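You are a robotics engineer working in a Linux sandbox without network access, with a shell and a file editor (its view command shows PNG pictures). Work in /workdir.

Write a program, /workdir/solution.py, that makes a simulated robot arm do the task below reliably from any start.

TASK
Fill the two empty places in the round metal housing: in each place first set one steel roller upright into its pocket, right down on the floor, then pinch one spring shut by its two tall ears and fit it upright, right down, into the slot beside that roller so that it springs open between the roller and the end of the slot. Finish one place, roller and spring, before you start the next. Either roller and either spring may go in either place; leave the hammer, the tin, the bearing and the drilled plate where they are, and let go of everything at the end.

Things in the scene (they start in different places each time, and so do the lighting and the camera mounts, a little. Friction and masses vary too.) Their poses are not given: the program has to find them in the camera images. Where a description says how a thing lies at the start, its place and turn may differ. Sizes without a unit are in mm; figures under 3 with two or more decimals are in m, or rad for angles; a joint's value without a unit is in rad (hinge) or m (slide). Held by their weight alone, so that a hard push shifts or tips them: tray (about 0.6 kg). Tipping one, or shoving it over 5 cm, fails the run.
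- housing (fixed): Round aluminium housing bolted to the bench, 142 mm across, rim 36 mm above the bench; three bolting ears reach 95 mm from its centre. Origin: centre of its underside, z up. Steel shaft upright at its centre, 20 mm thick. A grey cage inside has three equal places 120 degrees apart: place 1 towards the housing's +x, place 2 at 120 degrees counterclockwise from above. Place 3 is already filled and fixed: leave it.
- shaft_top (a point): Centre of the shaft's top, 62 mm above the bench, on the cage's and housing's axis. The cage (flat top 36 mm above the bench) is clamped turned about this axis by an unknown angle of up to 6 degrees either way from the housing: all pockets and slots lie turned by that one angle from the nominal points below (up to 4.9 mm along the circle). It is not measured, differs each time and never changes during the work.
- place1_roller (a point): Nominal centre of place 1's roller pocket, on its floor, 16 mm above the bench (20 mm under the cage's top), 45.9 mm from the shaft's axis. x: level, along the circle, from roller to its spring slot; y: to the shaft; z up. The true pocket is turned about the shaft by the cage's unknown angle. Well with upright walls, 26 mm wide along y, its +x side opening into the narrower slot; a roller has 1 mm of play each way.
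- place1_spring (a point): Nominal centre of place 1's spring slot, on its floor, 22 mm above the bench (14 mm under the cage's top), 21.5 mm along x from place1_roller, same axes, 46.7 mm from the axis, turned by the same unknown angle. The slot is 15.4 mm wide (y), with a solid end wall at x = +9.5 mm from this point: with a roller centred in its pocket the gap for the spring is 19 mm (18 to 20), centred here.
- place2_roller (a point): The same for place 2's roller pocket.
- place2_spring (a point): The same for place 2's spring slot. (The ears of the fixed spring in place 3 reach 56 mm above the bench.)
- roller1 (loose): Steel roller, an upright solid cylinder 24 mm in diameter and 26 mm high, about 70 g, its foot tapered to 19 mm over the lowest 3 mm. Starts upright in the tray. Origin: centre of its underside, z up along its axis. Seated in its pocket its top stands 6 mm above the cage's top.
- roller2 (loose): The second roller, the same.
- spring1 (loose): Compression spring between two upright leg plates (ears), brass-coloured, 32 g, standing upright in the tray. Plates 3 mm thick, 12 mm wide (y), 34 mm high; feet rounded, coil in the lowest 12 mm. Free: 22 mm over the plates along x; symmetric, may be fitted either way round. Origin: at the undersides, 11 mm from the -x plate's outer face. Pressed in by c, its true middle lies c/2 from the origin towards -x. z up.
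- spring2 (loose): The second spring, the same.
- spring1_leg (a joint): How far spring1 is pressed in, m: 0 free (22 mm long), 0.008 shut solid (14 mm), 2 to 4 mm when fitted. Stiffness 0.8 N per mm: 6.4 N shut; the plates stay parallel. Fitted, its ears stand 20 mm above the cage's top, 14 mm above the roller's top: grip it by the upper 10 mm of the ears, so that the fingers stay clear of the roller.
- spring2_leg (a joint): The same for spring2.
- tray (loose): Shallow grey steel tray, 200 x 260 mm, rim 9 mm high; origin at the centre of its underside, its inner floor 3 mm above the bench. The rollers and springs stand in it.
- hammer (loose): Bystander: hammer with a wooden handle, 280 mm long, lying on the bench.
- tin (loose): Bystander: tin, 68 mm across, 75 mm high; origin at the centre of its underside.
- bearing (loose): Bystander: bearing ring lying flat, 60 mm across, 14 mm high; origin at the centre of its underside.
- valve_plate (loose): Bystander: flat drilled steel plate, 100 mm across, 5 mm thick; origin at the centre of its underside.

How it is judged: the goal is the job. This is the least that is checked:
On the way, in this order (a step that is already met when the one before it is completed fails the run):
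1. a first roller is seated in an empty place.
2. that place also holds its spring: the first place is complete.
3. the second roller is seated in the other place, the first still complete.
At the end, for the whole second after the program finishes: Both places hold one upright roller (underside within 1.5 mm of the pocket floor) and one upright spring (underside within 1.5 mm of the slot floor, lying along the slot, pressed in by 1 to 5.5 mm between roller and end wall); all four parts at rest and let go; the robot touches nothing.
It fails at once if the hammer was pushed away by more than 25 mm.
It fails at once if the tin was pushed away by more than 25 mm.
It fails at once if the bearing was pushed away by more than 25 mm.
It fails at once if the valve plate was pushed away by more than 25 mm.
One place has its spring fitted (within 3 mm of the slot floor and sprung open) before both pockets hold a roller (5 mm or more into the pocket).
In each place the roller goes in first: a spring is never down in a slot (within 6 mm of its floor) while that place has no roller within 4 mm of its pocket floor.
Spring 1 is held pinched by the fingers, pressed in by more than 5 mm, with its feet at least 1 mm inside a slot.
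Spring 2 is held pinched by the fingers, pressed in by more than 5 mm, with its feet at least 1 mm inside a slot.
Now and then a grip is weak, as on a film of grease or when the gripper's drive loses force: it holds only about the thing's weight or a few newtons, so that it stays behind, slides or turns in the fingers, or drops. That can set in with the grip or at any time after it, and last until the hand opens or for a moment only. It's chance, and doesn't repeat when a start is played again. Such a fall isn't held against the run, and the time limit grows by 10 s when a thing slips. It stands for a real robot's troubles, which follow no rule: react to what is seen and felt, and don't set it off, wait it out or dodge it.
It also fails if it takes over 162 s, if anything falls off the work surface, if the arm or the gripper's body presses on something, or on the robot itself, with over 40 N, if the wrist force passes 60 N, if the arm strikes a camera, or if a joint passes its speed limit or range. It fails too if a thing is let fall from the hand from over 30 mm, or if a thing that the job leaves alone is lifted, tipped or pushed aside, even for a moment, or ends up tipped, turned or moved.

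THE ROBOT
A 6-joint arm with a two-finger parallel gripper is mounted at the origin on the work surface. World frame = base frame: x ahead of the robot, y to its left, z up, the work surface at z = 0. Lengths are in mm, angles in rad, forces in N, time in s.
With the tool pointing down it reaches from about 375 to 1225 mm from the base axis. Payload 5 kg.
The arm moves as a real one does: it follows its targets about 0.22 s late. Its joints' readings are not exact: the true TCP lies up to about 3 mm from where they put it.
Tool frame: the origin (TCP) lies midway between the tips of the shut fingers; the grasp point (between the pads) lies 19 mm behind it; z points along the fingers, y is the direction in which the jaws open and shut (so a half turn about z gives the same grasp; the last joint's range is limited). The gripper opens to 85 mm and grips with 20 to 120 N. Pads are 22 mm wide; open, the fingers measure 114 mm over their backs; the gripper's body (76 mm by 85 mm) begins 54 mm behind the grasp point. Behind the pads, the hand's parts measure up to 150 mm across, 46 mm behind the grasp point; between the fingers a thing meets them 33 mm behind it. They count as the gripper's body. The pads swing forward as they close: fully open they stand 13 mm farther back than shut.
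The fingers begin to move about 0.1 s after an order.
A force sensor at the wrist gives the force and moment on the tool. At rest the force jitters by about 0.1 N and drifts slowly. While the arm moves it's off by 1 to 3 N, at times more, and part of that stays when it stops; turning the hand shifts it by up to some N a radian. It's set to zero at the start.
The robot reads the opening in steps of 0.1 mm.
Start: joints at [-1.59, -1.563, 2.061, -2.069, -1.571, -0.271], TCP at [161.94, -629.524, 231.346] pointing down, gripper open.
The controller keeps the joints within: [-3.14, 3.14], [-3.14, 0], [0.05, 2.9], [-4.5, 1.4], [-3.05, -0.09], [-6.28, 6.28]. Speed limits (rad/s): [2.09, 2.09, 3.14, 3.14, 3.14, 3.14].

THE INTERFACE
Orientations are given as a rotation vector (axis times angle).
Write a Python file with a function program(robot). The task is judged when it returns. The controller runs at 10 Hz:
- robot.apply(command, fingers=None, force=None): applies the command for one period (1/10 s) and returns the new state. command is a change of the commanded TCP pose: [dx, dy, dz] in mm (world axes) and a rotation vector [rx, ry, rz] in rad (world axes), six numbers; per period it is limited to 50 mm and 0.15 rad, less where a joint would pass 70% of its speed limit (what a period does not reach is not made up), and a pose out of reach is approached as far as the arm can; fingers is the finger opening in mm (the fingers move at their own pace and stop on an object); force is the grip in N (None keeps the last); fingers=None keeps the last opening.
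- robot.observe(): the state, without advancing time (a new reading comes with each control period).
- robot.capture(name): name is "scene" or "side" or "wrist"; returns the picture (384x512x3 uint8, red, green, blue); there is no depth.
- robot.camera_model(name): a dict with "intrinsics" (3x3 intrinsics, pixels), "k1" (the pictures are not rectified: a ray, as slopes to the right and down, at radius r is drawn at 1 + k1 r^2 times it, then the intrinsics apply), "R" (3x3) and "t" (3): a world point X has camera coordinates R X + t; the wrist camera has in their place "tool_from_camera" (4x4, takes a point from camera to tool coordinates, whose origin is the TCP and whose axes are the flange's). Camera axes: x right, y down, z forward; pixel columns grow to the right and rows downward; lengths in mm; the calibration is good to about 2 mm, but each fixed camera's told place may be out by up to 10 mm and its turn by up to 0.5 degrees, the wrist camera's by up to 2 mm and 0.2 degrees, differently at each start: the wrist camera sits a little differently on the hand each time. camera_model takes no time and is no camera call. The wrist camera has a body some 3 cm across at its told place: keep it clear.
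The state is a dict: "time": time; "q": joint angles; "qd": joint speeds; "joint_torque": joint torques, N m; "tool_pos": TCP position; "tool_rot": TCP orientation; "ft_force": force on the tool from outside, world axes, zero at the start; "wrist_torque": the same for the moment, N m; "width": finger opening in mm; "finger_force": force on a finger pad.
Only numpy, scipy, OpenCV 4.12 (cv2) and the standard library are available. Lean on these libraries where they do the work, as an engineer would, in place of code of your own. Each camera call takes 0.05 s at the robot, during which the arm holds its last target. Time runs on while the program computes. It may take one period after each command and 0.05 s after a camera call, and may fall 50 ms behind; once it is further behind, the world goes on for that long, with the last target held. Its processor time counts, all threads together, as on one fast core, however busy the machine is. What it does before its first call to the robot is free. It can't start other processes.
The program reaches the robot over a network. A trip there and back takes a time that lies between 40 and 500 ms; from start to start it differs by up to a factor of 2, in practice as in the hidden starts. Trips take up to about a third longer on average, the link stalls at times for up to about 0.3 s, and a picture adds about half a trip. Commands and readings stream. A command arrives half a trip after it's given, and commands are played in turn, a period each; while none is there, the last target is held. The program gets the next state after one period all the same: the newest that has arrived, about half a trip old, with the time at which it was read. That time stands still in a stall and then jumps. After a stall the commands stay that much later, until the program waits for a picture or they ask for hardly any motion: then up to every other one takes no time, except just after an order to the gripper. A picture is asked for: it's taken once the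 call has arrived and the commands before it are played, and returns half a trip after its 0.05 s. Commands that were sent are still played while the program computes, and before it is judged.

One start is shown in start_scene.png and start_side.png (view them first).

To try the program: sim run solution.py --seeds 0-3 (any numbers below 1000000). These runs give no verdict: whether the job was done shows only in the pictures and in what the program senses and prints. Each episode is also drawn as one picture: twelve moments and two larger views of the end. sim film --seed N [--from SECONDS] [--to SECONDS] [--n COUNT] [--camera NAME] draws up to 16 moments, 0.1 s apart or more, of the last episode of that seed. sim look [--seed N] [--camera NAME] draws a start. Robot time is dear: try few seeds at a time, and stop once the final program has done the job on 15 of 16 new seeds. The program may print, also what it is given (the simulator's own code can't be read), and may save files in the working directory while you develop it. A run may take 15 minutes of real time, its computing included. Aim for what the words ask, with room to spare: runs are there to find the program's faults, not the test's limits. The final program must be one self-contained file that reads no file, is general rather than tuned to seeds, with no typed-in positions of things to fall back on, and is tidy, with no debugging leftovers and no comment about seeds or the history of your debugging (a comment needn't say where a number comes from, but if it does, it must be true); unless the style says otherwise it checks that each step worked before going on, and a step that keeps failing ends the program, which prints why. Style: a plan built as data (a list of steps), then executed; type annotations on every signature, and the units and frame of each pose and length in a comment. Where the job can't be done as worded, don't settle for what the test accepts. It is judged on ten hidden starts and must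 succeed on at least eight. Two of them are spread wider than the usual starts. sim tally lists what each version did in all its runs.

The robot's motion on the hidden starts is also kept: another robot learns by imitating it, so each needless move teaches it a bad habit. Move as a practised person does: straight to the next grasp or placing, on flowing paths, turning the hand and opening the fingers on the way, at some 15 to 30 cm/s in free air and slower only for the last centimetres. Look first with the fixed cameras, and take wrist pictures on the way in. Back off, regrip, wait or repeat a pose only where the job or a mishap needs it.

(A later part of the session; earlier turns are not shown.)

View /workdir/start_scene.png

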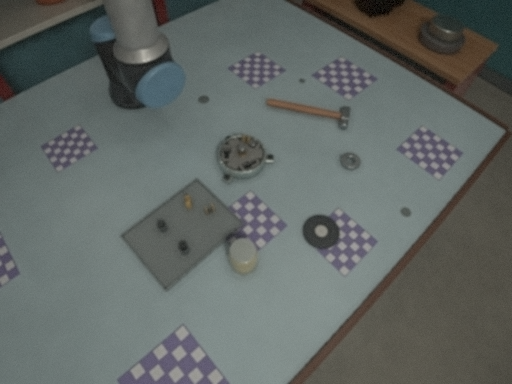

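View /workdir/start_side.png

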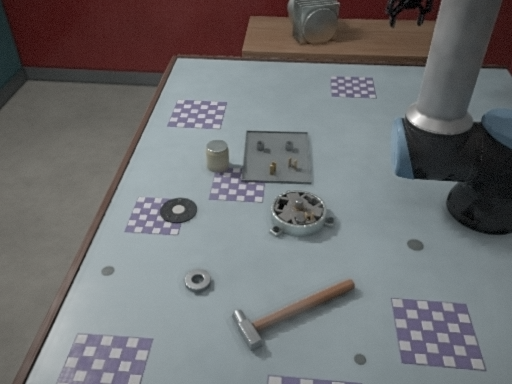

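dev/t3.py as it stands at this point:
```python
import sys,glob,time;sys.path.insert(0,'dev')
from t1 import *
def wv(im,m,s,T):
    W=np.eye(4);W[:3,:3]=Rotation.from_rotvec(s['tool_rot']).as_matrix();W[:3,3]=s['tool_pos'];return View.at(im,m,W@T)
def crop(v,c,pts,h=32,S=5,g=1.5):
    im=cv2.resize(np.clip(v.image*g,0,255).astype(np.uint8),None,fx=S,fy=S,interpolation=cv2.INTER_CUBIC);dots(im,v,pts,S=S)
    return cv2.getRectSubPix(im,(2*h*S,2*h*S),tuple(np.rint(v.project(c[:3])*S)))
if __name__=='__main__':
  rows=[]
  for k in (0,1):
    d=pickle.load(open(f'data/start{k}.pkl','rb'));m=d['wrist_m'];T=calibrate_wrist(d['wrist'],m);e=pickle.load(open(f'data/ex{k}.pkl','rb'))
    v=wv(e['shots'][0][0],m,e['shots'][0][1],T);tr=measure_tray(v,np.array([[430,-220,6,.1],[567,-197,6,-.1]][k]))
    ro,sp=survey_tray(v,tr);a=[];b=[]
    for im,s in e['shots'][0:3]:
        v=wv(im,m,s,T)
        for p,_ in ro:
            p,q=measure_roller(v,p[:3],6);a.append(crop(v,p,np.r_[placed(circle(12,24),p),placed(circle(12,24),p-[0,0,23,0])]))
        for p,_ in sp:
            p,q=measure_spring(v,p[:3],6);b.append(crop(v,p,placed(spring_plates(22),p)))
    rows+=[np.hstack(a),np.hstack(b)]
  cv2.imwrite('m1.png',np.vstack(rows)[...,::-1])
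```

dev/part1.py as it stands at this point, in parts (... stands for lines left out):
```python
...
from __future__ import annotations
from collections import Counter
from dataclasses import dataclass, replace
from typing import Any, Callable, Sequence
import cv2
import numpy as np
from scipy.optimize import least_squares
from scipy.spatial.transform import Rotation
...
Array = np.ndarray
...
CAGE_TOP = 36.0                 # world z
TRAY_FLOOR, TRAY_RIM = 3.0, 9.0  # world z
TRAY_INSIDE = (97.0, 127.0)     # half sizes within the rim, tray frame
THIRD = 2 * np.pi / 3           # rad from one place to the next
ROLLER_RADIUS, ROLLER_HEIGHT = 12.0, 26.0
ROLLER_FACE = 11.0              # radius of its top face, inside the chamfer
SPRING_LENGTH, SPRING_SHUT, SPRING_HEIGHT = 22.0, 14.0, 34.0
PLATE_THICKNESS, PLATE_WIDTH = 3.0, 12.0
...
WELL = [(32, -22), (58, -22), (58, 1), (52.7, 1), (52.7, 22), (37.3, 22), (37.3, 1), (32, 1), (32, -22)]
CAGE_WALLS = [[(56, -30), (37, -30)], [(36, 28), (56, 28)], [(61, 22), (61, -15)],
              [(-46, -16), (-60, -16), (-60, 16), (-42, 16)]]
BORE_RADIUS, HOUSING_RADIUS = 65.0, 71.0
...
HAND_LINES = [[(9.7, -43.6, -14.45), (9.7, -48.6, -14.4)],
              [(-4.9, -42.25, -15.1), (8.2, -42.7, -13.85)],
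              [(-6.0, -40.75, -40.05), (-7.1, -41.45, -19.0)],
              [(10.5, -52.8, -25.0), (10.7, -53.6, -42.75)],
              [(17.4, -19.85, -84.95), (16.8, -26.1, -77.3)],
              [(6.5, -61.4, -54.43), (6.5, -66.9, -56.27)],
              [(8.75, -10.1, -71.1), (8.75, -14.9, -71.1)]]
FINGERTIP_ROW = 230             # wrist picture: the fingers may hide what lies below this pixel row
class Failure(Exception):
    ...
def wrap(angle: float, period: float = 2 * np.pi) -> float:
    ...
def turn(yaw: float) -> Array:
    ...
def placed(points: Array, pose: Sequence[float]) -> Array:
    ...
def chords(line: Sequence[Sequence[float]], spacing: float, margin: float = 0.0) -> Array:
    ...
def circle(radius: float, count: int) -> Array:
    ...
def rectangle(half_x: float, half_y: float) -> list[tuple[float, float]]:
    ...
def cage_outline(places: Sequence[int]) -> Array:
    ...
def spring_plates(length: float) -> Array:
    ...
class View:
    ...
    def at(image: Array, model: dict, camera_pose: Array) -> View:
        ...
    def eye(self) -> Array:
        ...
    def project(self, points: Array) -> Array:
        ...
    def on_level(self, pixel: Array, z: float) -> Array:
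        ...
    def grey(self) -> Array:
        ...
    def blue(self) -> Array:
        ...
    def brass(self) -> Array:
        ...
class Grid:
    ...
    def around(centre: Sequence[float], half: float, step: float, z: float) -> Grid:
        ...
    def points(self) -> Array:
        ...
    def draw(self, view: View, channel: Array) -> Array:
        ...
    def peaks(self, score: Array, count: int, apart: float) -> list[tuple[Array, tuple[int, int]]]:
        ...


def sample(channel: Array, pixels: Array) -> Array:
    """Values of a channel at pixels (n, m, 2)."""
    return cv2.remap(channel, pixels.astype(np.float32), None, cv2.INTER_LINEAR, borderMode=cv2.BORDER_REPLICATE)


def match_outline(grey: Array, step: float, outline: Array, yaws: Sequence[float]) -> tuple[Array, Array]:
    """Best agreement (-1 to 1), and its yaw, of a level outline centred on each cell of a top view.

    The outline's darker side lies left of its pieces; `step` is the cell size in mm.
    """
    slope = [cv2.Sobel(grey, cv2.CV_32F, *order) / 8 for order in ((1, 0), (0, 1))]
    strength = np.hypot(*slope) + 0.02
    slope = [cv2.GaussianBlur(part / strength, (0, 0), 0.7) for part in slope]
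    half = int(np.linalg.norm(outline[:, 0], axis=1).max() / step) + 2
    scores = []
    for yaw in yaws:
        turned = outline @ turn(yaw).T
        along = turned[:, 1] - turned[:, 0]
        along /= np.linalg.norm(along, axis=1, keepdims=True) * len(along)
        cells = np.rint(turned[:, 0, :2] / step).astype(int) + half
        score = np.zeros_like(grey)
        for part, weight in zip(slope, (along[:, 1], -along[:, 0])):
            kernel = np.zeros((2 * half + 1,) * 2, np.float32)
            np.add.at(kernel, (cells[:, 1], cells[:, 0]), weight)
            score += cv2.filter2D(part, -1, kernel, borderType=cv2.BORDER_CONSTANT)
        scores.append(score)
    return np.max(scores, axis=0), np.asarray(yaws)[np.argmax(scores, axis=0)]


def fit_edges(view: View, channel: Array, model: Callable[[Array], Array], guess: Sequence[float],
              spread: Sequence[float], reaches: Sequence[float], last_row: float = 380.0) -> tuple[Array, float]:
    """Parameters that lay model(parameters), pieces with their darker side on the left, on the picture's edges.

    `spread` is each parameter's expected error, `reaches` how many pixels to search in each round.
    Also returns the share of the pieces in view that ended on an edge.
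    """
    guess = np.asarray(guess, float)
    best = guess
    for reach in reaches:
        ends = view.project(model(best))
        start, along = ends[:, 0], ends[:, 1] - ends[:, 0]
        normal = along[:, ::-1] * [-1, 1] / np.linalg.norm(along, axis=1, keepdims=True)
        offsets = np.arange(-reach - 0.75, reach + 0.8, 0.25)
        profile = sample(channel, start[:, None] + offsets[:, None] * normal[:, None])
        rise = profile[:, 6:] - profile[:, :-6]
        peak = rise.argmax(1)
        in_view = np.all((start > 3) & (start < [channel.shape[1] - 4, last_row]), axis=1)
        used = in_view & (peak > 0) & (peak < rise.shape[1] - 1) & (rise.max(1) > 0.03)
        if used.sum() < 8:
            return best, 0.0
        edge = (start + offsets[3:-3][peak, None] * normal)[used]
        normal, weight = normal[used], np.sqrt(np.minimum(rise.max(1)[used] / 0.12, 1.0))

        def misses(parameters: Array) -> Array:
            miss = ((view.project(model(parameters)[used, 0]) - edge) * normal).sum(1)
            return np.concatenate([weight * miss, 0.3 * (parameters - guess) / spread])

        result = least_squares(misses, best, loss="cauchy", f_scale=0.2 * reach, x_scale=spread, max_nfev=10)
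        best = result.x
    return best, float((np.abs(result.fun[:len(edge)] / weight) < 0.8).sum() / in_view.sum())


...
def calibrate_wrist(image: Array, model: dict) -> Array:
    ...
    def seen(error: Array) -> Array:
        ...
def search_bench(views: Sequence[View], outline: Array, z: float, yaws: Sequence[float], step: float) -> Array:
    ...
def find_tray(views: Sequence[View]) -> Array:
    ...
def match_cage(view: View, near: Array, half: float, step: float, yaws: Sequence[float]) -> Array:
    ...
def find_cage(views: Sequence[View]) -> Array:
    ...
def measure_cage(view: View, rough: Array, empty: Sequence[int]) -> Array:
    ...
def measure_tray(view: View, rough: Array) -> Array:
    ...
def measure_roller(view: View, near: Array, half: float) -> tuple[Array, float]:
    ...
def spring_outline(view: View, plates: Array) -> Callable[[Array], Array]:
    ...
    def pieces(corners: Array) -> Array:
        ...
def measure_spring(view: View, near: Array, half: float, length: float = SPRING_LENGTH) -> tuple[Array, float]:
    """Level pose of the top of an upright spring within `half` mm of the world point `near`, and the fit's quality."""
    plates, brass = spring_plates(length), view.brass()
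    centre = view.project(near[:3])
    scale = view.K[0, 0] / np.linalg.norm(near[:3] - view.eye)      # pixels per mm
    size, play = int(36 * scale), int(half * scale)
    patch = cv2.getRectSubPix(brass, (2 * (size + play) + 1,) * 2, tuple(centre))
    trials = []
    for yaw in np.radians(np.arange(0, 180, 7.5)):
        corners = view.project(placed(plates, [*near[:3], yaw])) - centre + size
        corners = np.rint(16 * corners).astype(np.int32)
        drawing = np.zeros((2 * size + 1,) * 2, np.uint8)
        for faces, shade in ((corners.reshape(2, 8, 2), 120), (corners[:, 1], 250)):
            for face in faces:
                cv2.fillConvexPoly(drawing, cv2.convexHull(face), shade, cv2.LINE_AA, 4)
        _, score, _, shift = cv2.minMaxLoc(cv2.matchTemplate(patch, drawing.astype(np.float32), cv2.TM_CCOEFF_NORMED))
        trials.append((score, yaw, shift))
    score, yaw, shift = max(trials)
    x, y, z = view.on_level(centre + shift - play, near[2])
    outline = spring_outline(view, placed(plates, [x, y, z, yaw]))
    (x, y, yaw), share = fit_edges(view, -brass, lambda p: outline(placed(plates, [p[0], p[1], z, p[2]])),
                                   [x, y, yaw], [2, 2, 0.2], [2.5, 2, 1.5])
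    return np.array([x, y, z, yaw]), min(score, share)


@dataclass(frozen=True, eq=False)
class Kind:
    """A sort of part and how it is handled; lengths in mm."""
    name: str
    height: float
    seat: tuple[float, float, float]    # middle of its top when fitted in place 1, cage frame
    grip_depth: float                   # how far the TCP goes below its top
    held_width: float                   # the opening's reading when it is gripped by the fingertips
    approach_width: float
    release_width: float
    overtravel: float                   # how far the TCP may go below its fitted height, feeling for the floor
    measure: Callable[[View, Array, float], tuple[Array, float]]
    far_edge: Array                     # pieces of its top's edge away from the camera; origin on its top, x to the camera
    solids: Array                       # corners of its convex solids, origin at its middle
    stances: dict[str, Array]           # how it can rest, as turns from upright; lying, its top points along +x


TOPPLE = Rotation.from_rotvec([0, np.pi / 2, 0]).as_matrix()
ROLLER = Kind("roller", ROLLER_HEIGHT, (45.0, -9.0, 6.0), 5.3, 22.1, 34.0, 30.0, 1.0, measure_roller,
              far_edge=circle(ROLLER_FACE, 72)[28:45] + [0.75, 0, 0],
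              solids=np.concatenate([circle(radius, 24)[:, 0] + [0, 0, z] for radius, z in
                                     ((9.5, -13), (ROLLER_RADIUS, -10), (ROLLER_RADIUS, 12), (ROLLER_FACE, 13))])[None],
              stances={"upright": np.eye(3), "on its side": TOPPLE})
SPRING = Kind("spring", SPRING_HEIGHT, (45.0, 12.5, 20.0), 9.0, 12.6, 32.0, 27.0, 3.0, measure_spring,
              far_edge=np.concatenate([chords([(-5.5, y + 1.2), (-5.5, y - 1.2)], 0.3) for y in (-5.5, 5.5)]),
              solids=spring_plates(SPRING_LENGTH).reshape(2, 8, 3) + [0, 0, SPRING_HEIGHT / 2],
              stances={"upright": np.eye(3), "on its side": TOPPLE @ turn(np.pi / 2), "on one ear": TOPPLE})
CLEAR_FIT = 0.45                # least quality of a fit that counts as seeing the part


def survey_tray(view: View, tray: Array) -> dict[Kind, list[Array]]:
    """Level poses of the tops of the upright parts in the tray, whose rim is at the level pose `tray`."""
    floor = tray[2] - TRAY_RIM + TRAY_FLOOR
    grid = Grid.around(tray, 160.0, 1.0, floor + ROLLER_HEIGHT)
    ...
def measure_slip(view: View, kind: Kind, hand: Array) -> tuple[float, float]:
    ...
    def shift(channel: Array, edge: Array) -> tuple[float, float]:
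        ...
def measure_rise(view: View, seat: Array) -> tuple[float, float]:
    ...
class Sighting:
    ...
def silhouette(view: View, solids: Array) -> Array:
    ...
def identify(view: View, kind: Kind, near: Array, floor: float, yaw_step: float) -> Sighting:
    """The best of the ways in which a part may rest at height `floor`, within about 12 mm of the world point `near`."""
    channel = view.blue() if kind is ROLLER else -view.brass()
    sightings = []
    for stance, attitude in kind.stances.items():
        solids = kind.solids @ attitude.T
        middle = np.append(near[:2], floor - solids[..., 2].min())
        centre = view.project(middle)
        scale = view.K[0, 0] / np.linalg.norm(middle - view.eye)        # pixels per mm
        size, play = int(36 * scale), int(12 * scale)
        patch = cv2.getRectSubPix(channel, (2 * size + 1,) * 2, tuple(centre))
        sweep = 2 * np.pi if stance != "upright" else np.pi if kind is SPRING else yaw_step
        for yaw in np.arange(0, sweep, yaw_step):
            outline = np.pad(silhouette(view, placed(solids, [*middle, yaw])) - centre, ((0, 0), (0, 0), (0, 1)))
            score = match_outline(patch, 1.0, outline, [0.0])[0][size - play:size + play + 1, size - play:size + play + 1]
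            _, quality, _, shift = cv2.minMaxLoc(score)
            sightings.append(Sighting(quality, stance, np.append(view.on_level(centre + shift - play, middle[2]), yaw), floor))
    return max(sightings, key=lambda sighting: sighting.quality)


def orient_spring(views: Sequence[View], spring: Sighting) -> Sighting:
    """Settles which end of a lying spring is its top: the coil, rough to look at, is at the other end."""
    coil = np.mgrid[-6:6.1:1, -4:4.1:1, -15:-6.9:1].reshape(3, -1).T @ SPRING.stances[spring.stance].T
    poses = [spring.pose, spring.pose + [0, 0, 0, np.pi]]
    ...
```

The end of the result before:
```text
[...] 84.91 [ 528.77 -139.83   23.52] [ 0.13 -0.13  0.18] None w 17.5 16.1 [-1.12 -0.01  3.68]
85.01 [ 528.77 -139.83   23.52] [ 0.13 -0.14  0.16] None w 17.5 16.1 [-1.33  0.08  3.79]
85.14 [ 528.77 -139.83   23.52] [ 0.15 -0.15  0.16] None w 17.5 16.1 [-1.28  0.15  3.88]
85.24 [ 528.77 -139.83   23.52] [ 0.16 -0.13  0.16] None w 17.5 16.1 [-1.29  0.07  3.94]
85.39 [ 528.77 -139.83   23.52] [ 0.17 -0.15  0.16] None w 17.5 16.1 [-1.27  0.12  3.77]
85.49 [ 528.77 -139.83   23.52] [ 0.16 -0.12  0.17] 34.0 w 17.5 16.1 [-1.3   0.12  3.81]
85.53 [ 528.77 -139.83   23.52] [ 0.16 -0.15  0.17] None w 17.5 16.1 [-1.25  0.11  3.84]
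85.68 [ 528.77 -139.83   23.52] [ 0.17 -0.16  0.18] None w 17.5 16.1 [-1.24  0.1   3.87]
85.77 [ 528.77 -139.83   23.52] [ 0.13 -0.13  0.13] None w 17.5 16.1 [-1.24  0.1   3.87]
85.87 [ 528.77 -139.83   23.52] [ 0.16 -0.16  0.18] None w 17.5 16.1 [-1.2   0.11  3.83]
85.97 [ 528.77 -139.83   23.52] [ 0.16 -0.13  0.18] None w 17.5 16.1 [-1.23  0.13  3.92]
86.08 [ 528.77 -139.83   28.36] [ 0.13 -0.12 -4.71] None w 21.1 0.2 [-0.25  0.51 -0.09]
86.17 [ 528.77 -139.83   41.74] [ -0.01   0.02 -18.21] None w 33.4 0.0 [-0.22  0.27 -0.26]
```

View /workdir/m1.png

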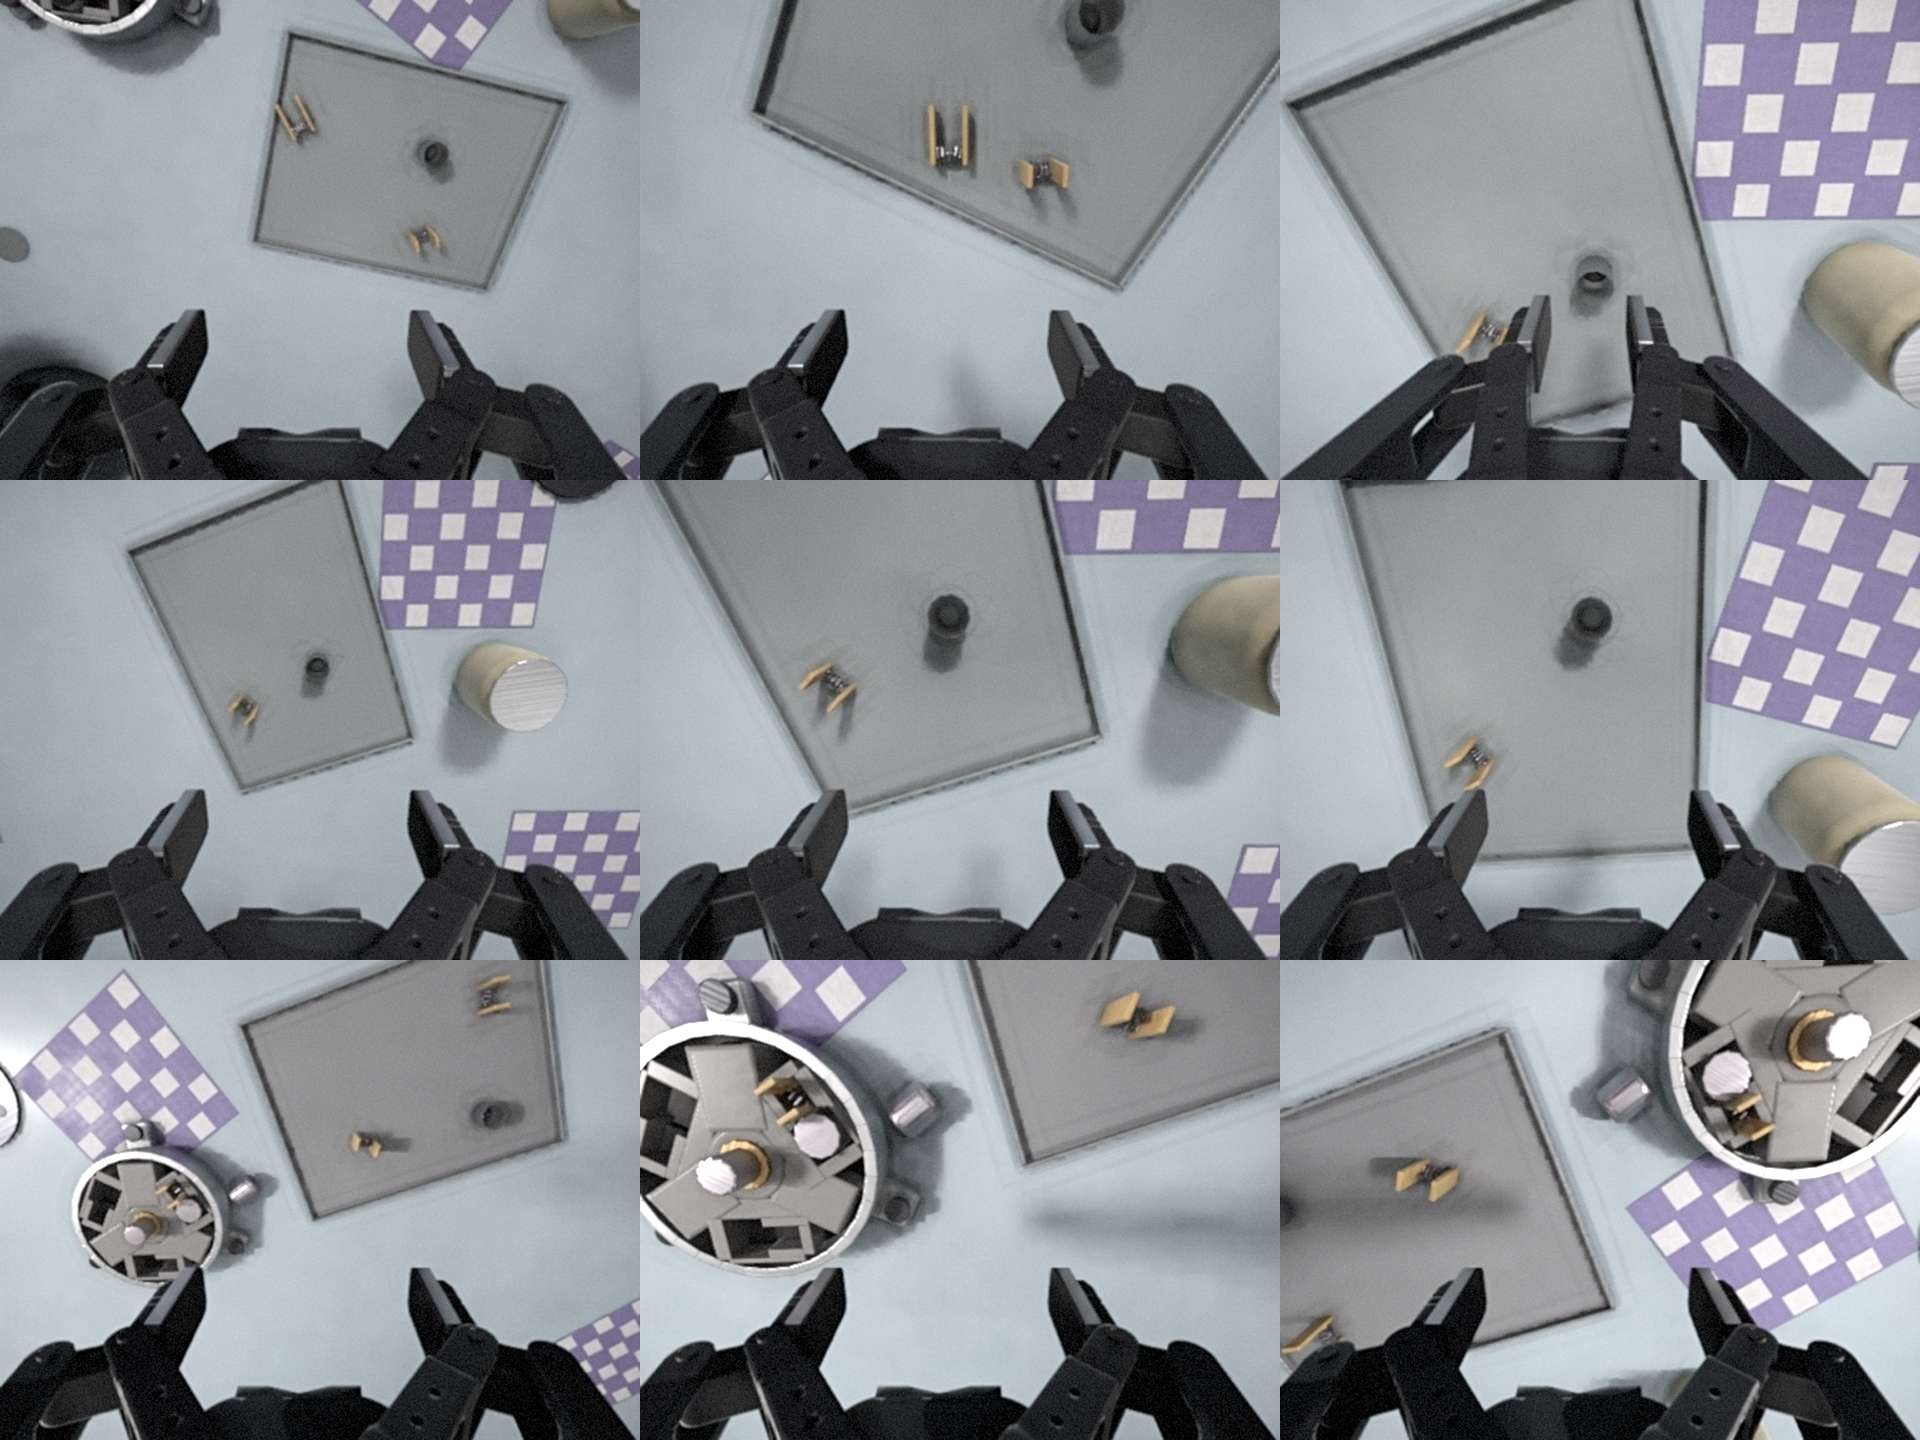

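```bash
cd /workdir; python3 -c "
import pickle,numpy as np
np.set_printoptions(precision=1,suppress=True)
d=pickle.load(open('data/drop_c.pkl','rb'))
for c,f,s in d['log']:
    if np.linalg.norm(s['ft_force'])>11: print(round(s['time'],1),s['tool_pos'],s['ft_force'],round(s['width'],1))
for s in d['snaps'][6:12]:print(s[0],s[4]['loose'])
" | head -60; sim film --seed 2 --from 55 --to 68 --n 12 --camera side
```

```text
43.6 [479.2 -24.2   7.1] [-4.3  1.5 12. ] 37.9
43.7 [479.3 -24.2   7.1] [-5.5  5.2 17.6] 36.7
43.8 [480.  -24.3   7.6] [-7.9  7.7 37.8] 19.9
43.8 [480.1 -24.3   7.7] [-7.8  7.7 37.9] 16.1
43.8 [480.1 -24.3   7.7] [-7.8  7.7 37.9] 16.1
44.1 [480.3 -24.4   7.8] [-7.3  6.7 36.8] 13.1
44.2 [480.3 -24.4   7.8] [-7.3  6.7 36.8] 13.1
44.2 [480.3 -24.4   7.8] [-7.4  6.7 36.9] 13.1
44.3 [480.3 -24.4   7.8] [-7.4  6.8 36.8] 13.1
44.5 [480.2 -24.4   8.1] [-4.2  5.8 26.1] 13.1
44.5 [480.  -24.3   8.6] [ 0.9  3.9 10.8] 13.1
48.3 [ 436.1 -142.4    7.2] [-1.   1.8 11.7] 13.1
48.4 [ 436.3 -142.5    7.1] [-1.1  2.  14.4] 13.1
48.4 [ 436.3 -142.6    6.9] [-0.1 -0.  14.2] 13.1
48.6 [ 436.5 -142.7    6.7] [-0.3  0.9 16.2] 13.1
48.6 [ 436.5 -142.8    6.6] [-0.   1.2 17.1] 13.1
48.7 [ 436.6 -142.8    6.7] [ 1.1  0.  13.3] 13.1
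65.8 [ 431.  -146.6   17.6] [-2.9  0.5 12.3] 12.6
65.9 [ 431.1 -146.8   17.5] [-3.5  0.9 17. ] 12.6
66.1 [ 431.2 -146.9   17.3] [-3.8  0.9 22.9] 12.6
66.2 [ 431.4 -147.1   17.2] [-3.2  1.1 25.8] 12.6
66.3 [ 431.5 -147.1   17. ] [-5.4  1.5 31.8] 12.6
66.4 [ 431.6 -147.2   17. ] [-6.1  2.  33.9] 12.6
79.4 [466.1 146.4  46.9] [-2.2  0.8 10.8] 12.6
79.6 [466.2 146.4  46.9] [-2.4  0.9 12.6] 12.6
79.7 [466.3 146.4  46.9] [-2.8  1.  14. ] 12.6
115.8 [511.1 -93.    6.6] [-4.5  1.9 20.2] 23.0
115.9 [511.3 -93.1   6.6] [-5.4  2.3 24.6] 23.0
116.0 [511.5 -93.2   6.5] [-6.2  2.9 29.6] 23.0
116.1 [511.7 -93.3   6.5] [-7.   3.2 34.2] 23.0
116.2 [511.9 -93.4   6.4] [-8.   3.4 38.5] 23.0
116.3 [511.9 -93.5   6.4] [-7.4  3.6 36.8] 23.0
130.6 [510.9 -92.9   6.8] [-3.2  1.6 14.7] 23.0
130.7 [511.1 -93.    6.7] [-4.   2.1 19.4] 23.0
130.7 [511.2 -93.1   6.6] [-4.8  2.3 23.3] 23.0
130.9 [511.6 -93.2   6.6] [-6.2  3.  30.8] 23.0
130.9 [511.7 -93.3   6.5] [-7.3  3.7 35.6] 23.0
131.0 [511.8 -93.4   6.4] [-7.7  3.9 39.1] 23.0
131.2 [511.7 -93.3   6.7] [ 2.7 -0.1 11.8] 23.0
145.5 [510.9 -92.9   6.7] [-3.   1.2 14. ] 23.2
145.6 [511.  -92.9   6.7] [-3.6  1.4 16.8] 23.2
145.6 [511.  -92.9   6.7] [-3.6  1.4 16.8] 23.2
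145.8 [511.4 -93.1   6.6] [-5.1  2.5 26.8] 23.2
145.9 [511.8 -93.4   6.5] [-6.6  3.4 35.5] 23.2
146.0 [511.9 -93.4   6.4] [-7.6  3.7 39.5] 23.2
146.1 [512.1 -93.5   6.4] [-8.2  4.1 41.1] 23.2
162.8 [532.6 147.   36.5] [-3.1 -0.2 12.1] 22.2
162.8 [532.7 147.   36.5] [-3.  -0.2 12.2] 22.2
176.0 [544.  165.3  46.9] [-2.6 -0.4 11.7] 12.6
176.1 [544.1 165.3  46.8] [-3.  -0.4 12.8] 12.6
pick {'roller': [array([ 526.2, -145.6,   28.8,    0. ])], 'spring': [array([ 440.3, -132.8,   36.8,    2.7]), array([ 458.1, -191. ,   36.8,    2.5])]}
carry {'roller': [array([ 526.2, -145.6,   28.8,    0. ])], 'spring': [array([ 458.1, -191. ,   36.8,    2.5])]}
put_back {'roller': [array([ 526.2, -145.6,   28.8,    0. ])], 'spring': [array([ 458.1, -191. ,   36.8,    2.5])]}
search {'roller': [array([ 526.2, -145.6,   28.8,    0. ])], 'spring': [array([ 458.1, -191. ,   36.8,    2.5])]}
shift {'roller': [array([ 526.2, -145.6,   28.8,    0. ])], 'spring': [array([ 458.1, -191. ,   36.8,    2.5])]}
search {'roller': [array([ 526.2, -145.6,   28.8,    0. ])], 'spring': [array([ 458.1, -191. ,   36.8,    2.5])]}
picture: /workdir/pics/part_0_2.png
```

View /workdir/pics/part_0_2.png

```bash
cd /workdir; python3 -c "
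import pickle,cv2,numpy as np
import sys;sys.path.insert(0,'dev')
from t3 import *
d=pickle.load(open('data/drop_c.pkl','rb'));p=d['pics'];m=d['m']['wrist'];T=calibrate_wrist(p[0][1],m)
for i in (3,8,10,11,14,15):
    v=wv(p[i][1],m,p[i][2],T);print(i,measure_roller(v,np.array([526.2,-150,28.8]),20))
print(measure_roller(wv(p[14][1],m,p[14][2],T),np.array([526.2,-145.6,28.8]),9))
"
```

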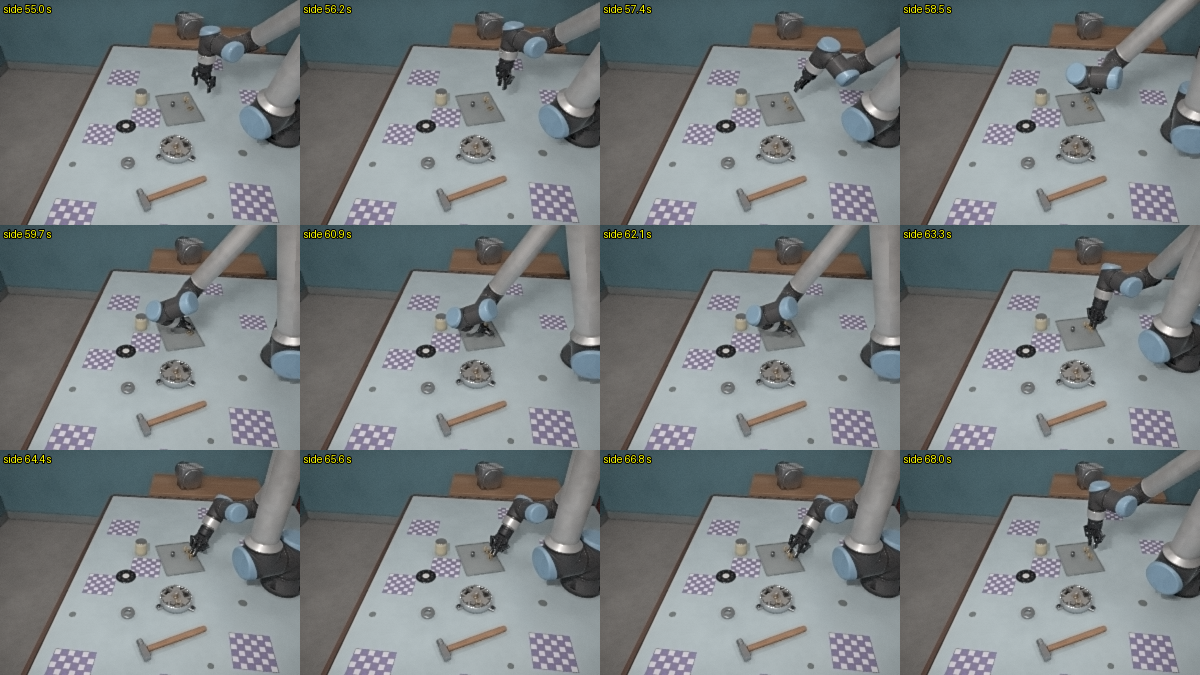

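```text
3 (array([ 526.22, -145.59,   28.8 ,    0.  ]), 0.9305555555555556)
8 (array([ 526.77, -145.77,   28.8 ,    0.  ]), 0.9166666666666666)
10 (array([ 529.67, -155.23,   28.8 ,    0.  ]), 0.8472222222222222)
11 (array([ 528.96, -155.21,   28.8 ,    0.  ]), 0.926829268292683)
14 (array([ 528.18, -155.59,   28.8 ,    0.  ]), 0.7083333333333334)
15 (array([ 529.51, -155.57,   28.8 ,    0.  ]), 0.7361111111111112)
(array([ 528.71, -139.77,   28.8 ,    0.  ]), 0.6111111111111112)
```

```bash
cd /workdir; cat > dev/t6.py <<'E'
import sys;sys.path.insert(0,'dev')
from t3 import *
import part1
S=[('a',7,(478,-30),3),('a',6,(478,-30),3),('b',6,(520,-165),3),('c',16,(529,-156),3),('c',18,(510,-92),3),('c',15,(529,-156),3),('d',6,(516,-75),0),('d',7,(516,-75),0),('d',9,(516,-75),0),('d',8,(516,-75),0)]
a=[]
for k,i,c,f in S:
    d=pickle.load(open(f'data/drop_{k}.pkl','rb'));p=d['pics'];m=d['m']['wrist'];T=calibrate_wrist(p[0][1],m);v=wv(p[i][1],m,p[i][2],T)
    g=Grid.around(c,45,.25,f+13);rgb=cv2.GaussianBlur(v.image.astype(np.float32),(0,0),1.);ch=(rgb[...,2]+rgb[...,1]-2*rgb[...,0])/(rgb.sum(2)+30)
    a.append(np.vstack([np.clip(g.draw(v,v.image)*1.4,0,255),np.repeat(np.clip(100+g.draw(v,ch)*1500,0,255)[...,None],3,2)]))
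cv2.imwrite('m1.png',np.vstack([np.hstack(a[:5]),np.hstack(a[5:])])[...,::-1].astype(np.uint8))
E
python3 dev/t6.py
```

View /workdir/m1.png

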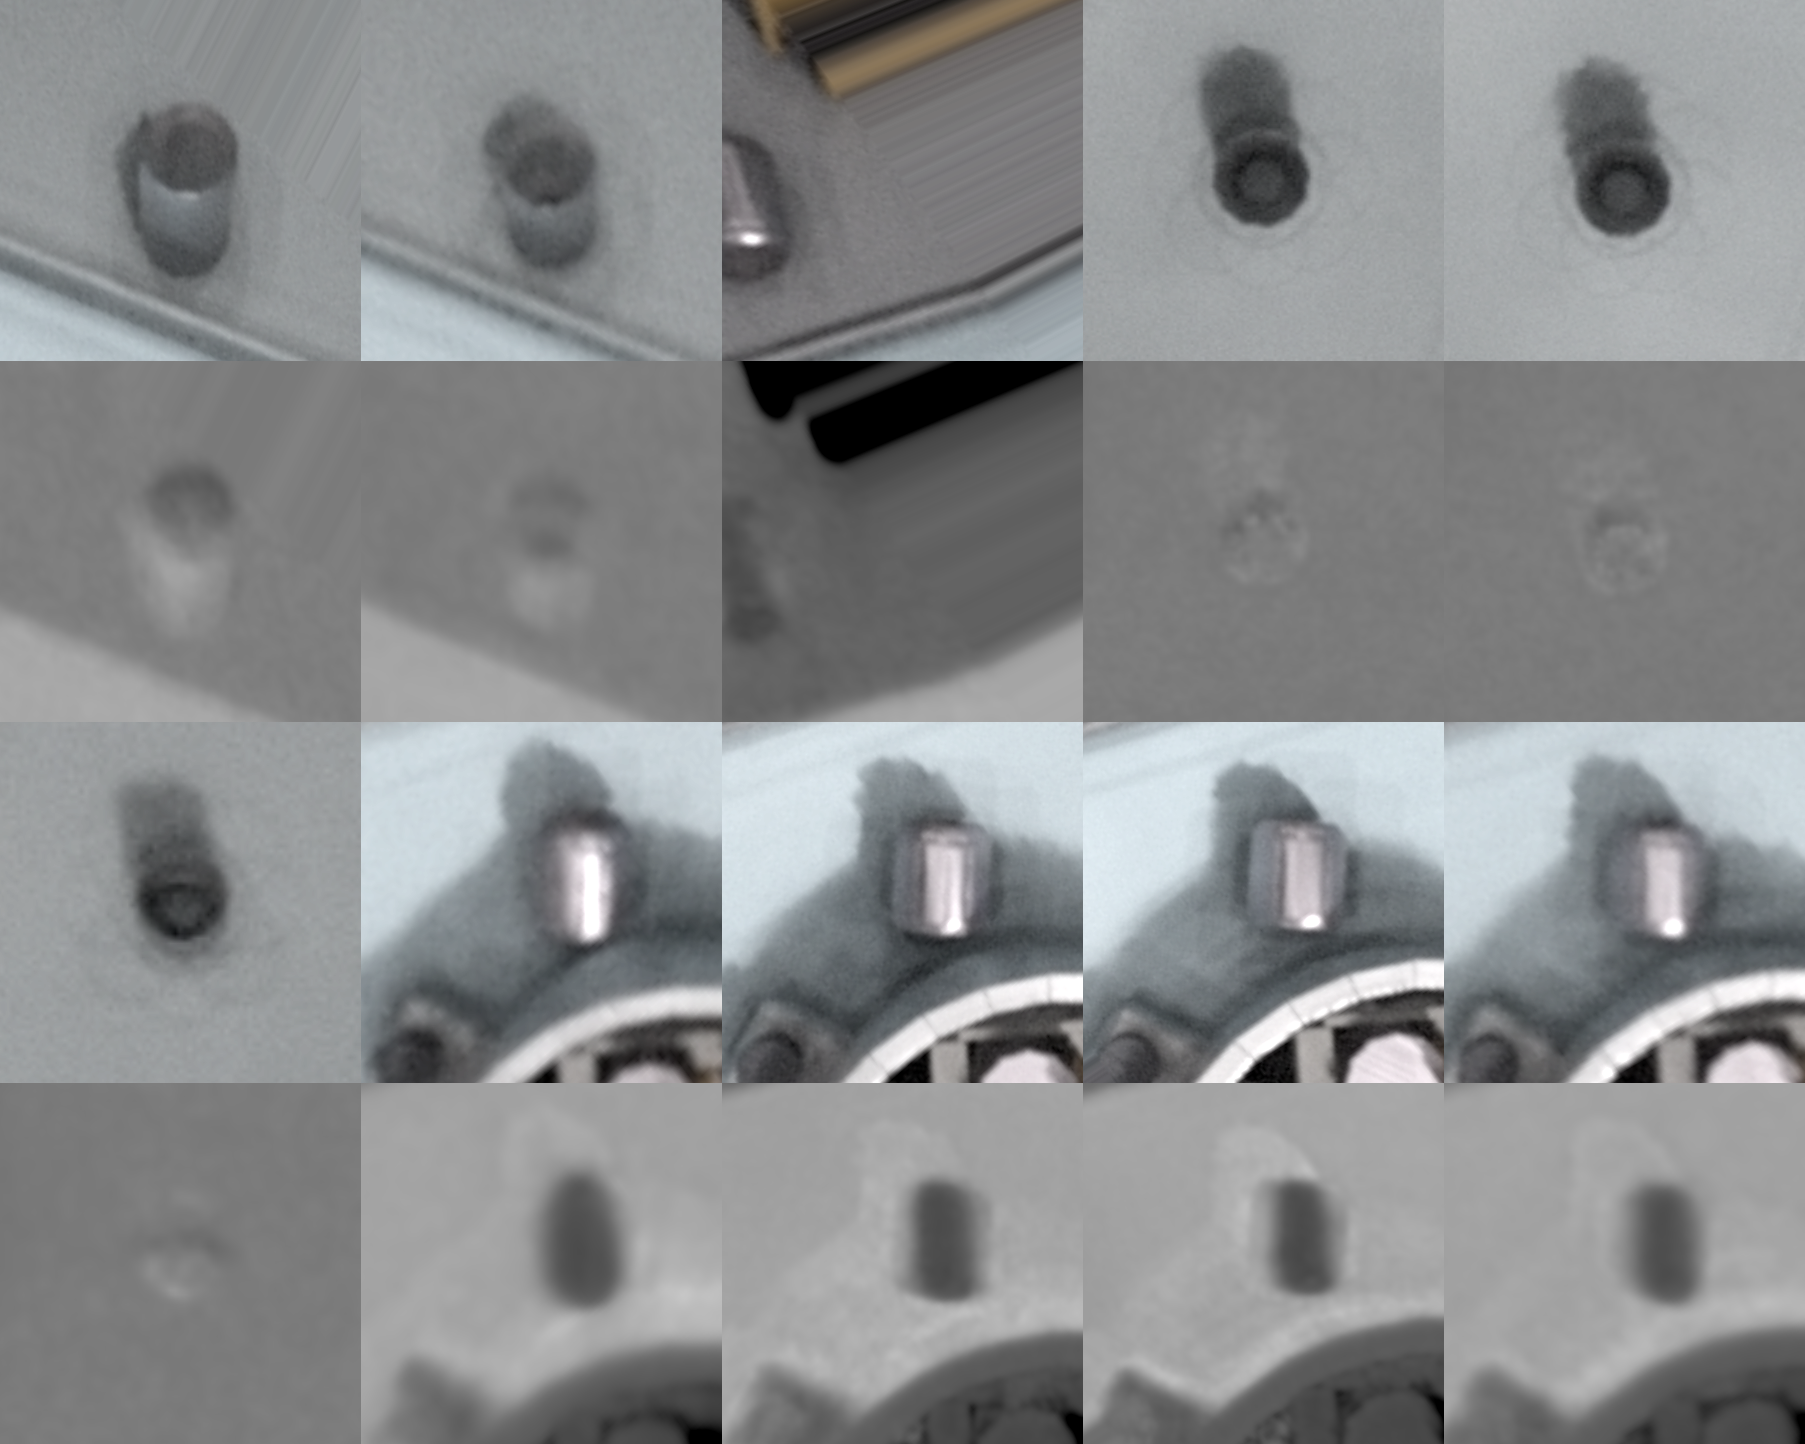

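```bash
cd /workdir; cat > dev/ed.py <<'E'
class F:
    def __init__(s,p): s.p=p;s.s=open(p).read()
    def rep(s,a,b):
        assert s.s.count(a)==1,(s.s.count(a),a)
        s.s=s.s.replace(a,b)
    def between(s,a,b,new):
        i=s.s.index(a);j=s.s.index(b,i);s.s=s.s[:i]+new+s.s[j:]
    def save(s): open(s.p,'w').write(s.s)
E
python3 - <<'E'
import sys;sys.path.insert(0,'dev')
from ed import F
f=F('dev/part1.py')
f.between("def match_outline(","def fit_edges(",'''def edge_field(channel: Array, signed: bool = True) -> Array:
    """Complex image of the direction in which a channel brightens, of length about 1 on clear edges.

    Unsigned, the angle is doubled, so that it does not matter which side of an edge is the darker.
    """
    slope = (cv2.Sobel(channel, cv2.CV_32F, 1, 0) + 1j * cv2.Sobel(channel, cv2.CV_32F, 0, 1)) / 8
    slope /= np.abs(slope) + (0.02 if signed else 0.008)
    return slope if signed else slope ** 2


def agreement(field: Array, outline: Array, signed: bool = True) -> Array:
    """How well (-1 to 1) an outline, given in cells and centred on each cell in turn, lies on an edge field."""
    along = (outline[:, 1] - outline[:, 0])[:, :2] @ [1, 1j]
    normal = (-1j * along / np.abs(along)) ** (1 if signed else 2)
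    cells = np.rint(outline[:, 0, :2]).astype(int)
    half = np.abs(cells).max()
    kernel = np.zeros((2 * half + 1,) * 2, np.complex64)
    np.add.at(kernel, (cells[:, 1] + half, cells[:, 0] + half), normal / len(normal))
    score = sum(cv2.filter2D(np.float32(part(field)), -1, np.float32(part(kernel)), borderType=cv2.BORDER_CONSTANT)
                for part in (np.real, np.imag))
    return cv2.GaussianBlur(score, (0, 0), 0.7)


def match_outline(grey: Array, step: float, outline: Array, yaws: Sequence[float]) -> tuple[Array, Array]:
    """Best agreement, and its yaw, of a level outline with each cell of a top view whose cells measure `step` mm.

    The outline's darker side lies left of its pieces.
    """
    field = edge_field(grey)
    scores = [agreement(field, outline @ turn(yaw).T / step) for yaw in yaws]
    return np.max(scores, axis=0), np.asarray(yaws)[np.argmax(scores, axis=0)]


''')
f.between("    channel = view.blue() if kind","    return max(sightings",'''    channel = view.blue() if kind is ROLLER else -view.brass()
    sightings = []
    for stance, attitude in kind.stances.items():
        solids = kind.solids @ attitude.T
        middle = np.append(near[:2], floor - solids[..., 2].min())
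        centre = np.rint(view.project(middle))
        scale = view.K[0, 0] / np.linalg.norm(middle - view.eye)        # pixels per mm
        size, play = int(36 * scale), int(12 * scale)
        glossy = kind is ROLLER and stance != "upright"                 # its sides mirror light and dark in stripes
        field = edge_field(cv2.getRectSubPix(channel, (2 * size + 1,) * 2, tuple(centre)), not glossy)
        sweep = 2 * np.pi if stance != "upright" else np.pi if kind is SPRING else yaw_step
        for yaw in np.arange(0, sweep, yaw_step):
            outline = silhouette(view, placed(solids, [*middle, yaw]))
            if glossy:
                outline = np.concatenate([outline, view.project(placed(ROLLER_STRIPES, [*middle, yaw]))])
            elif kind is ROLLER:
                outline = view.project(circle(ROLLER_FACE, 72) + middle + [0, 0, ROLLER_HEIGHT / 2])[:, ::-1]
            score = agreement(field, outline - centre, not glossy)[size - play:size + play + 1, size - play:size + play + 1]
            _, quality, _, shift = cv2.minMaxLoc(score)
            point = view.on_level(view.project(middle) + shift - play, middle[2])
            sightings.append(Sighting(quality, stance, np.append(point, yaw), floor))
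''')
f.rep("CLEAR_FIT = 0.45","ROLLER_STRIPES = np.concatenate([chords([(-8, y, 10), (10, y, 10)], 2.0) for y in (-6, -3, 3, 6)])  # along a lying one\nCLEAR_FIT = 0.45")
f.save()
E
cat > dev/t7.py <<'E'
import sys;sys.path.insert(0,'dev')
from t3 import *
import part1,dataclasses
S=[('a',7,(478,-30),3),('a',6,(478,-30),3),('b',6,(485,-170),3),('c',16,(529,-156),3),('c',18,(510,-92),3),('c',15,(529,-156),3),('d',6,(523,-76),0),('d',7,(523,-76),0),('d',9,(523,-76),0),('d',8,(523,-76),0),('d',7,(510,-130),0),('d',6,(640,-80),0),('d',7,(485,-28),0)]
a=[]
for k,i,c,f in S:
    d=pickle.load(open(f'data/drop_{k}.pkl','rb'));p=d['pics'];m=d['m']['wrist'];T=calibrate_wrist(p[0][1],m);v=wv(p[i][1],m,p[i][2],T)
    t0=time.process_time()
    o=[identify(v,dataclasses.replace(ROLLER) and ROLLER,np.array(c),f,np.radians(5))]
    st=dict(ROLLER.stances);r=[]
    for n in st:
        ROLLER.stances.clear();ROLLER.stances[n]=st[n];s=identify(v,ROLLER,np.array(c),f,np.radians(5));r.append((round(s.quality,2),s.pose.round(2).tolist()))
    ROLLER.stances.update(dict());ROLLER.stances.clear();ROLLER.stances.update(st)
    print(k,i,r,round(time.process_time()-t0,2))
# roller window test
import glob
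for f in glob.glob('data/run_*')+['data/drop_c.pkl']:
    d=pickle.load(open(f,'rb'));p=d['pics'];m=d['m']['wrist'];T=calibrate_wrist(p[0][1],m)
    for n,im,s,_ in p:
        if n=='wrist' and 33<s['width']<37 and 70<s['tool_pos'][2]<72:
            v=wv(im,m,s,T);c=s['tool_pos']-[0,0,42];g=Grid.around(c,34,.7,c[2]);pic=g.draw(v,v.grey());sc,_=match_outline(pic,.7,circle(11,72),[0.])
            dk=cv2.GaussianBlur(pic,(0,0),7);out=[]
            for w in (0,.5):
                q=np.where(np.linalg.norm(g.points()-c,axis=2)<20,sc-w*dk,-1);out.append([((pt-c)[:2].round().tolist(),round(float(q[ce]),2)) for pt,ce in g.peaks(q.astype(np.float32),2,4)])
            print(out)
E
OMP_NUM_THREADS=1 python3 dev/t7.py
```

```text
a 7 [(0.59, [479.57, -25.59, 16.0, 0.0]), (0.44, [479.99, -28.26, 15.0, 1.66])] 0.3
a 6 [(0.54, [479.92, -25.73, 16.0, 0.0]), (0.37, [478.56, -33.82, 15.0, 0.61])] 0.24
b 6 [(0.19, [492.42, -164.17, 16.0, 0.0]), (0.22, [483.7, -160.23, 15.0, 1.4])] 0.28
c 16 [(0.76, [529.02, -154.62, 16.0, 0.0]), (0.33, [528.25, -158.78, 15.0, 1.4])] 0.39
c 18 [(0.77, [509.65, -87.78, 16.0, 0.0]), (0.38, [508.77, -93.05, 15.0, 4.45])] 0.4
c 15 [(0.71, [530.2, -153.6, 16.0, 0.0]), (0.35, [528.98, -159.64, 15.0, 1.05])] 0.25
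d 6 [(0.45, [523.57, -61.65, 13.0, 0.0]), (0.52, [524.1, -83.46, 12.0, 1.75])] 0.23
d 7 [(0.44, [522.14, -60.95, 13.0, 0.0]), (0.49, [525.78, -81.99, 12.0, 1.66])] 0.38
d 9 [(0.33, [520.48, -62.28, 13.0, 0.0]), (0.48, [524.44, -82.28, 12.0, 1.66])] 0.39
d 8 [(0.3, [520.96, -62.98, 13.0, 0.0]), (0.45, [521.7, -83.13, 12.0, 1.83])] 0.25
d 7 [(0.23, [510.84, -135.7, 13.0, 0.0]), (0.2, [514.24, -120.72, 12.0, 2.88])] 0.39
d 6 [(0.22, [648.41, -74.05, 13.0, 0.0]), (0.24, [642.09, -88.32, 12.0, 0.09])] 0.24
d 7 [(0.52, [481.7, -39.78, 13.0, 0.0]), (0.37, [482.42, -30.05, 12.0, 0.52])] 0.35
[[([-1.0, 0.0], 0.75), ([-5.0, -13.0], 0.46)], [([-1.0, 0.0], 0.52), ([-5.0, -13.0], 0.15)]]
[[([-15.0, -3.0], 0.56), ([-2.0, 1.0], 0.54)], [([-2.0, 1.0], 0.29), ([-15.0, -3.0], 0.22)]]
[[([-1.0, -1.0], 0.81), ([13.0, 2.0], 0.52)], [([-1.0, -1.0], 0.55), ([8.0, 1.0], 0.25)]]
[[([-2.0, 0.0], 0.79), ([-1.0, 14.0], 0.45)], [([-2.0, 0.0], 0.56), ([2.0, 12.0], 0.14)]]
[[([0.0, 0.0], 0.79), ([-11.0, -8.0], 0.53)], [([0.0, 0.0], 0.55), ([-11.0, -8.0], 0.25)]]
[[([0.0, 1.0], 0.71), ([-13.0, 6.0], 0.52)], [([0.0, 1.0], 0.48), ([-13.0, 6.0], 0.21)]]
[[([-1.0, -1.0], 0.77), ([2.0, -13.0], 0.46)], [([-1.0, -1.0], 0.48), ([2.0, -13.0], 0.16)]]
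[[([0.0, 1.0], 0.73), ([13.0, -3.0], 0.48)], [([0.0, 1.0], 0.47), ([11.0, -6.0], 0.16)]]
[[([-1.0, -1.0], 0.61), ([12.0, -6.0], 0.5)], [([-1.0, -1.0], 0.39), ([7.0, -4.0], 0.26)]]
[[([-1.0, 0.0], 0.83), ([-13.0, -5.0], 0.61)], [([-1.0, 0.0], 0.63), ([-13.0, -5.0], 0.4)]]
[[([-1.0, 0.0], 0.81), ([-11.0, 8.0], 0.54)], [([-1.0, 0.0], 0.6), ([-11.0, 8.0], 0.29)]]
[[([-1.0, 1.0], 0.74), ([13.0, 3.0], 0.5)], [([-1.0, 1.0], 0.5), ([0.0, -3.0], 0.2)]]
[[([0.0, 1.0], 0.72), ([13.0, 7.0], 0.51)], [([0.0, 1.0], 0.49), ([12.0, 7.0], 0.2)]]
[[([1.0, -10.0], 0.58), ([2.0, 6.0], 0.57)], [([2.0, -10.0], 0.33), ([2.0, 6.0], 0.24)]]
[[([2.0, 4.0], 0.69), ([-10.0, -8.0], 0.5)], [([2.0, 4.0], 0.47), ([-1.0, 1.0], 0.21)]]
[[([-1.0, 0.0], 0.71), ([12.0, -1.0], 0.42)], [([-1.0, 0.0], 0.48), ([12.0, -1.0], 0.16)]]
[[([0.0, 1.0], 0.81), ([13.0, -4.0], 0.52)], [([0.0, 1.0], 0.6), ([13.0, -4.0], 0.25)]]
[[([-1.0, -1.0], 0.78), ([13.0, 1.0], 0.54)], [([-1.0, -1.0], 0.57), ([13.0, 1.0], 0.27)]]
[[([-1.0, -0.0], 0.72), ([5.0, 13.0], 0.53)], [([-1.0, -0.0], 0.47), ([5.0, 13.0], 0.21)]]
[[([-1.0, 0.0], 0.76), ([11.0, -8.0], 0.5)], [([-1.0, 0.0], 0.54), ([11.0, -8.0], 0.21)]]
[[([-1.0, 1.0], 0.74), ([13.0, 3.0], 0.5)], [([-1.0, 1.0], 0.5), ([0.0, -3.0], 0.2)]]
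[[([0.0, 1.0], 0.72), ([13.0, 7.0], 0.51)], [([0.0, 1.0], 0.49), ([12.0, 7.0], 0.2)]]
[[([1.0, -10.0], 0.58), ([2.0, 6.0], 0.57)], [([2.0, -10.0], 0.33), ([2.0, 6.0], 0.24)]]
[[([2.0, 4.0], 0.69), ([-10.0, -8.0], 0.5)], [([2.0, 4.0], 0.47), ([-1.0, 1.0], 0.21)]]
```

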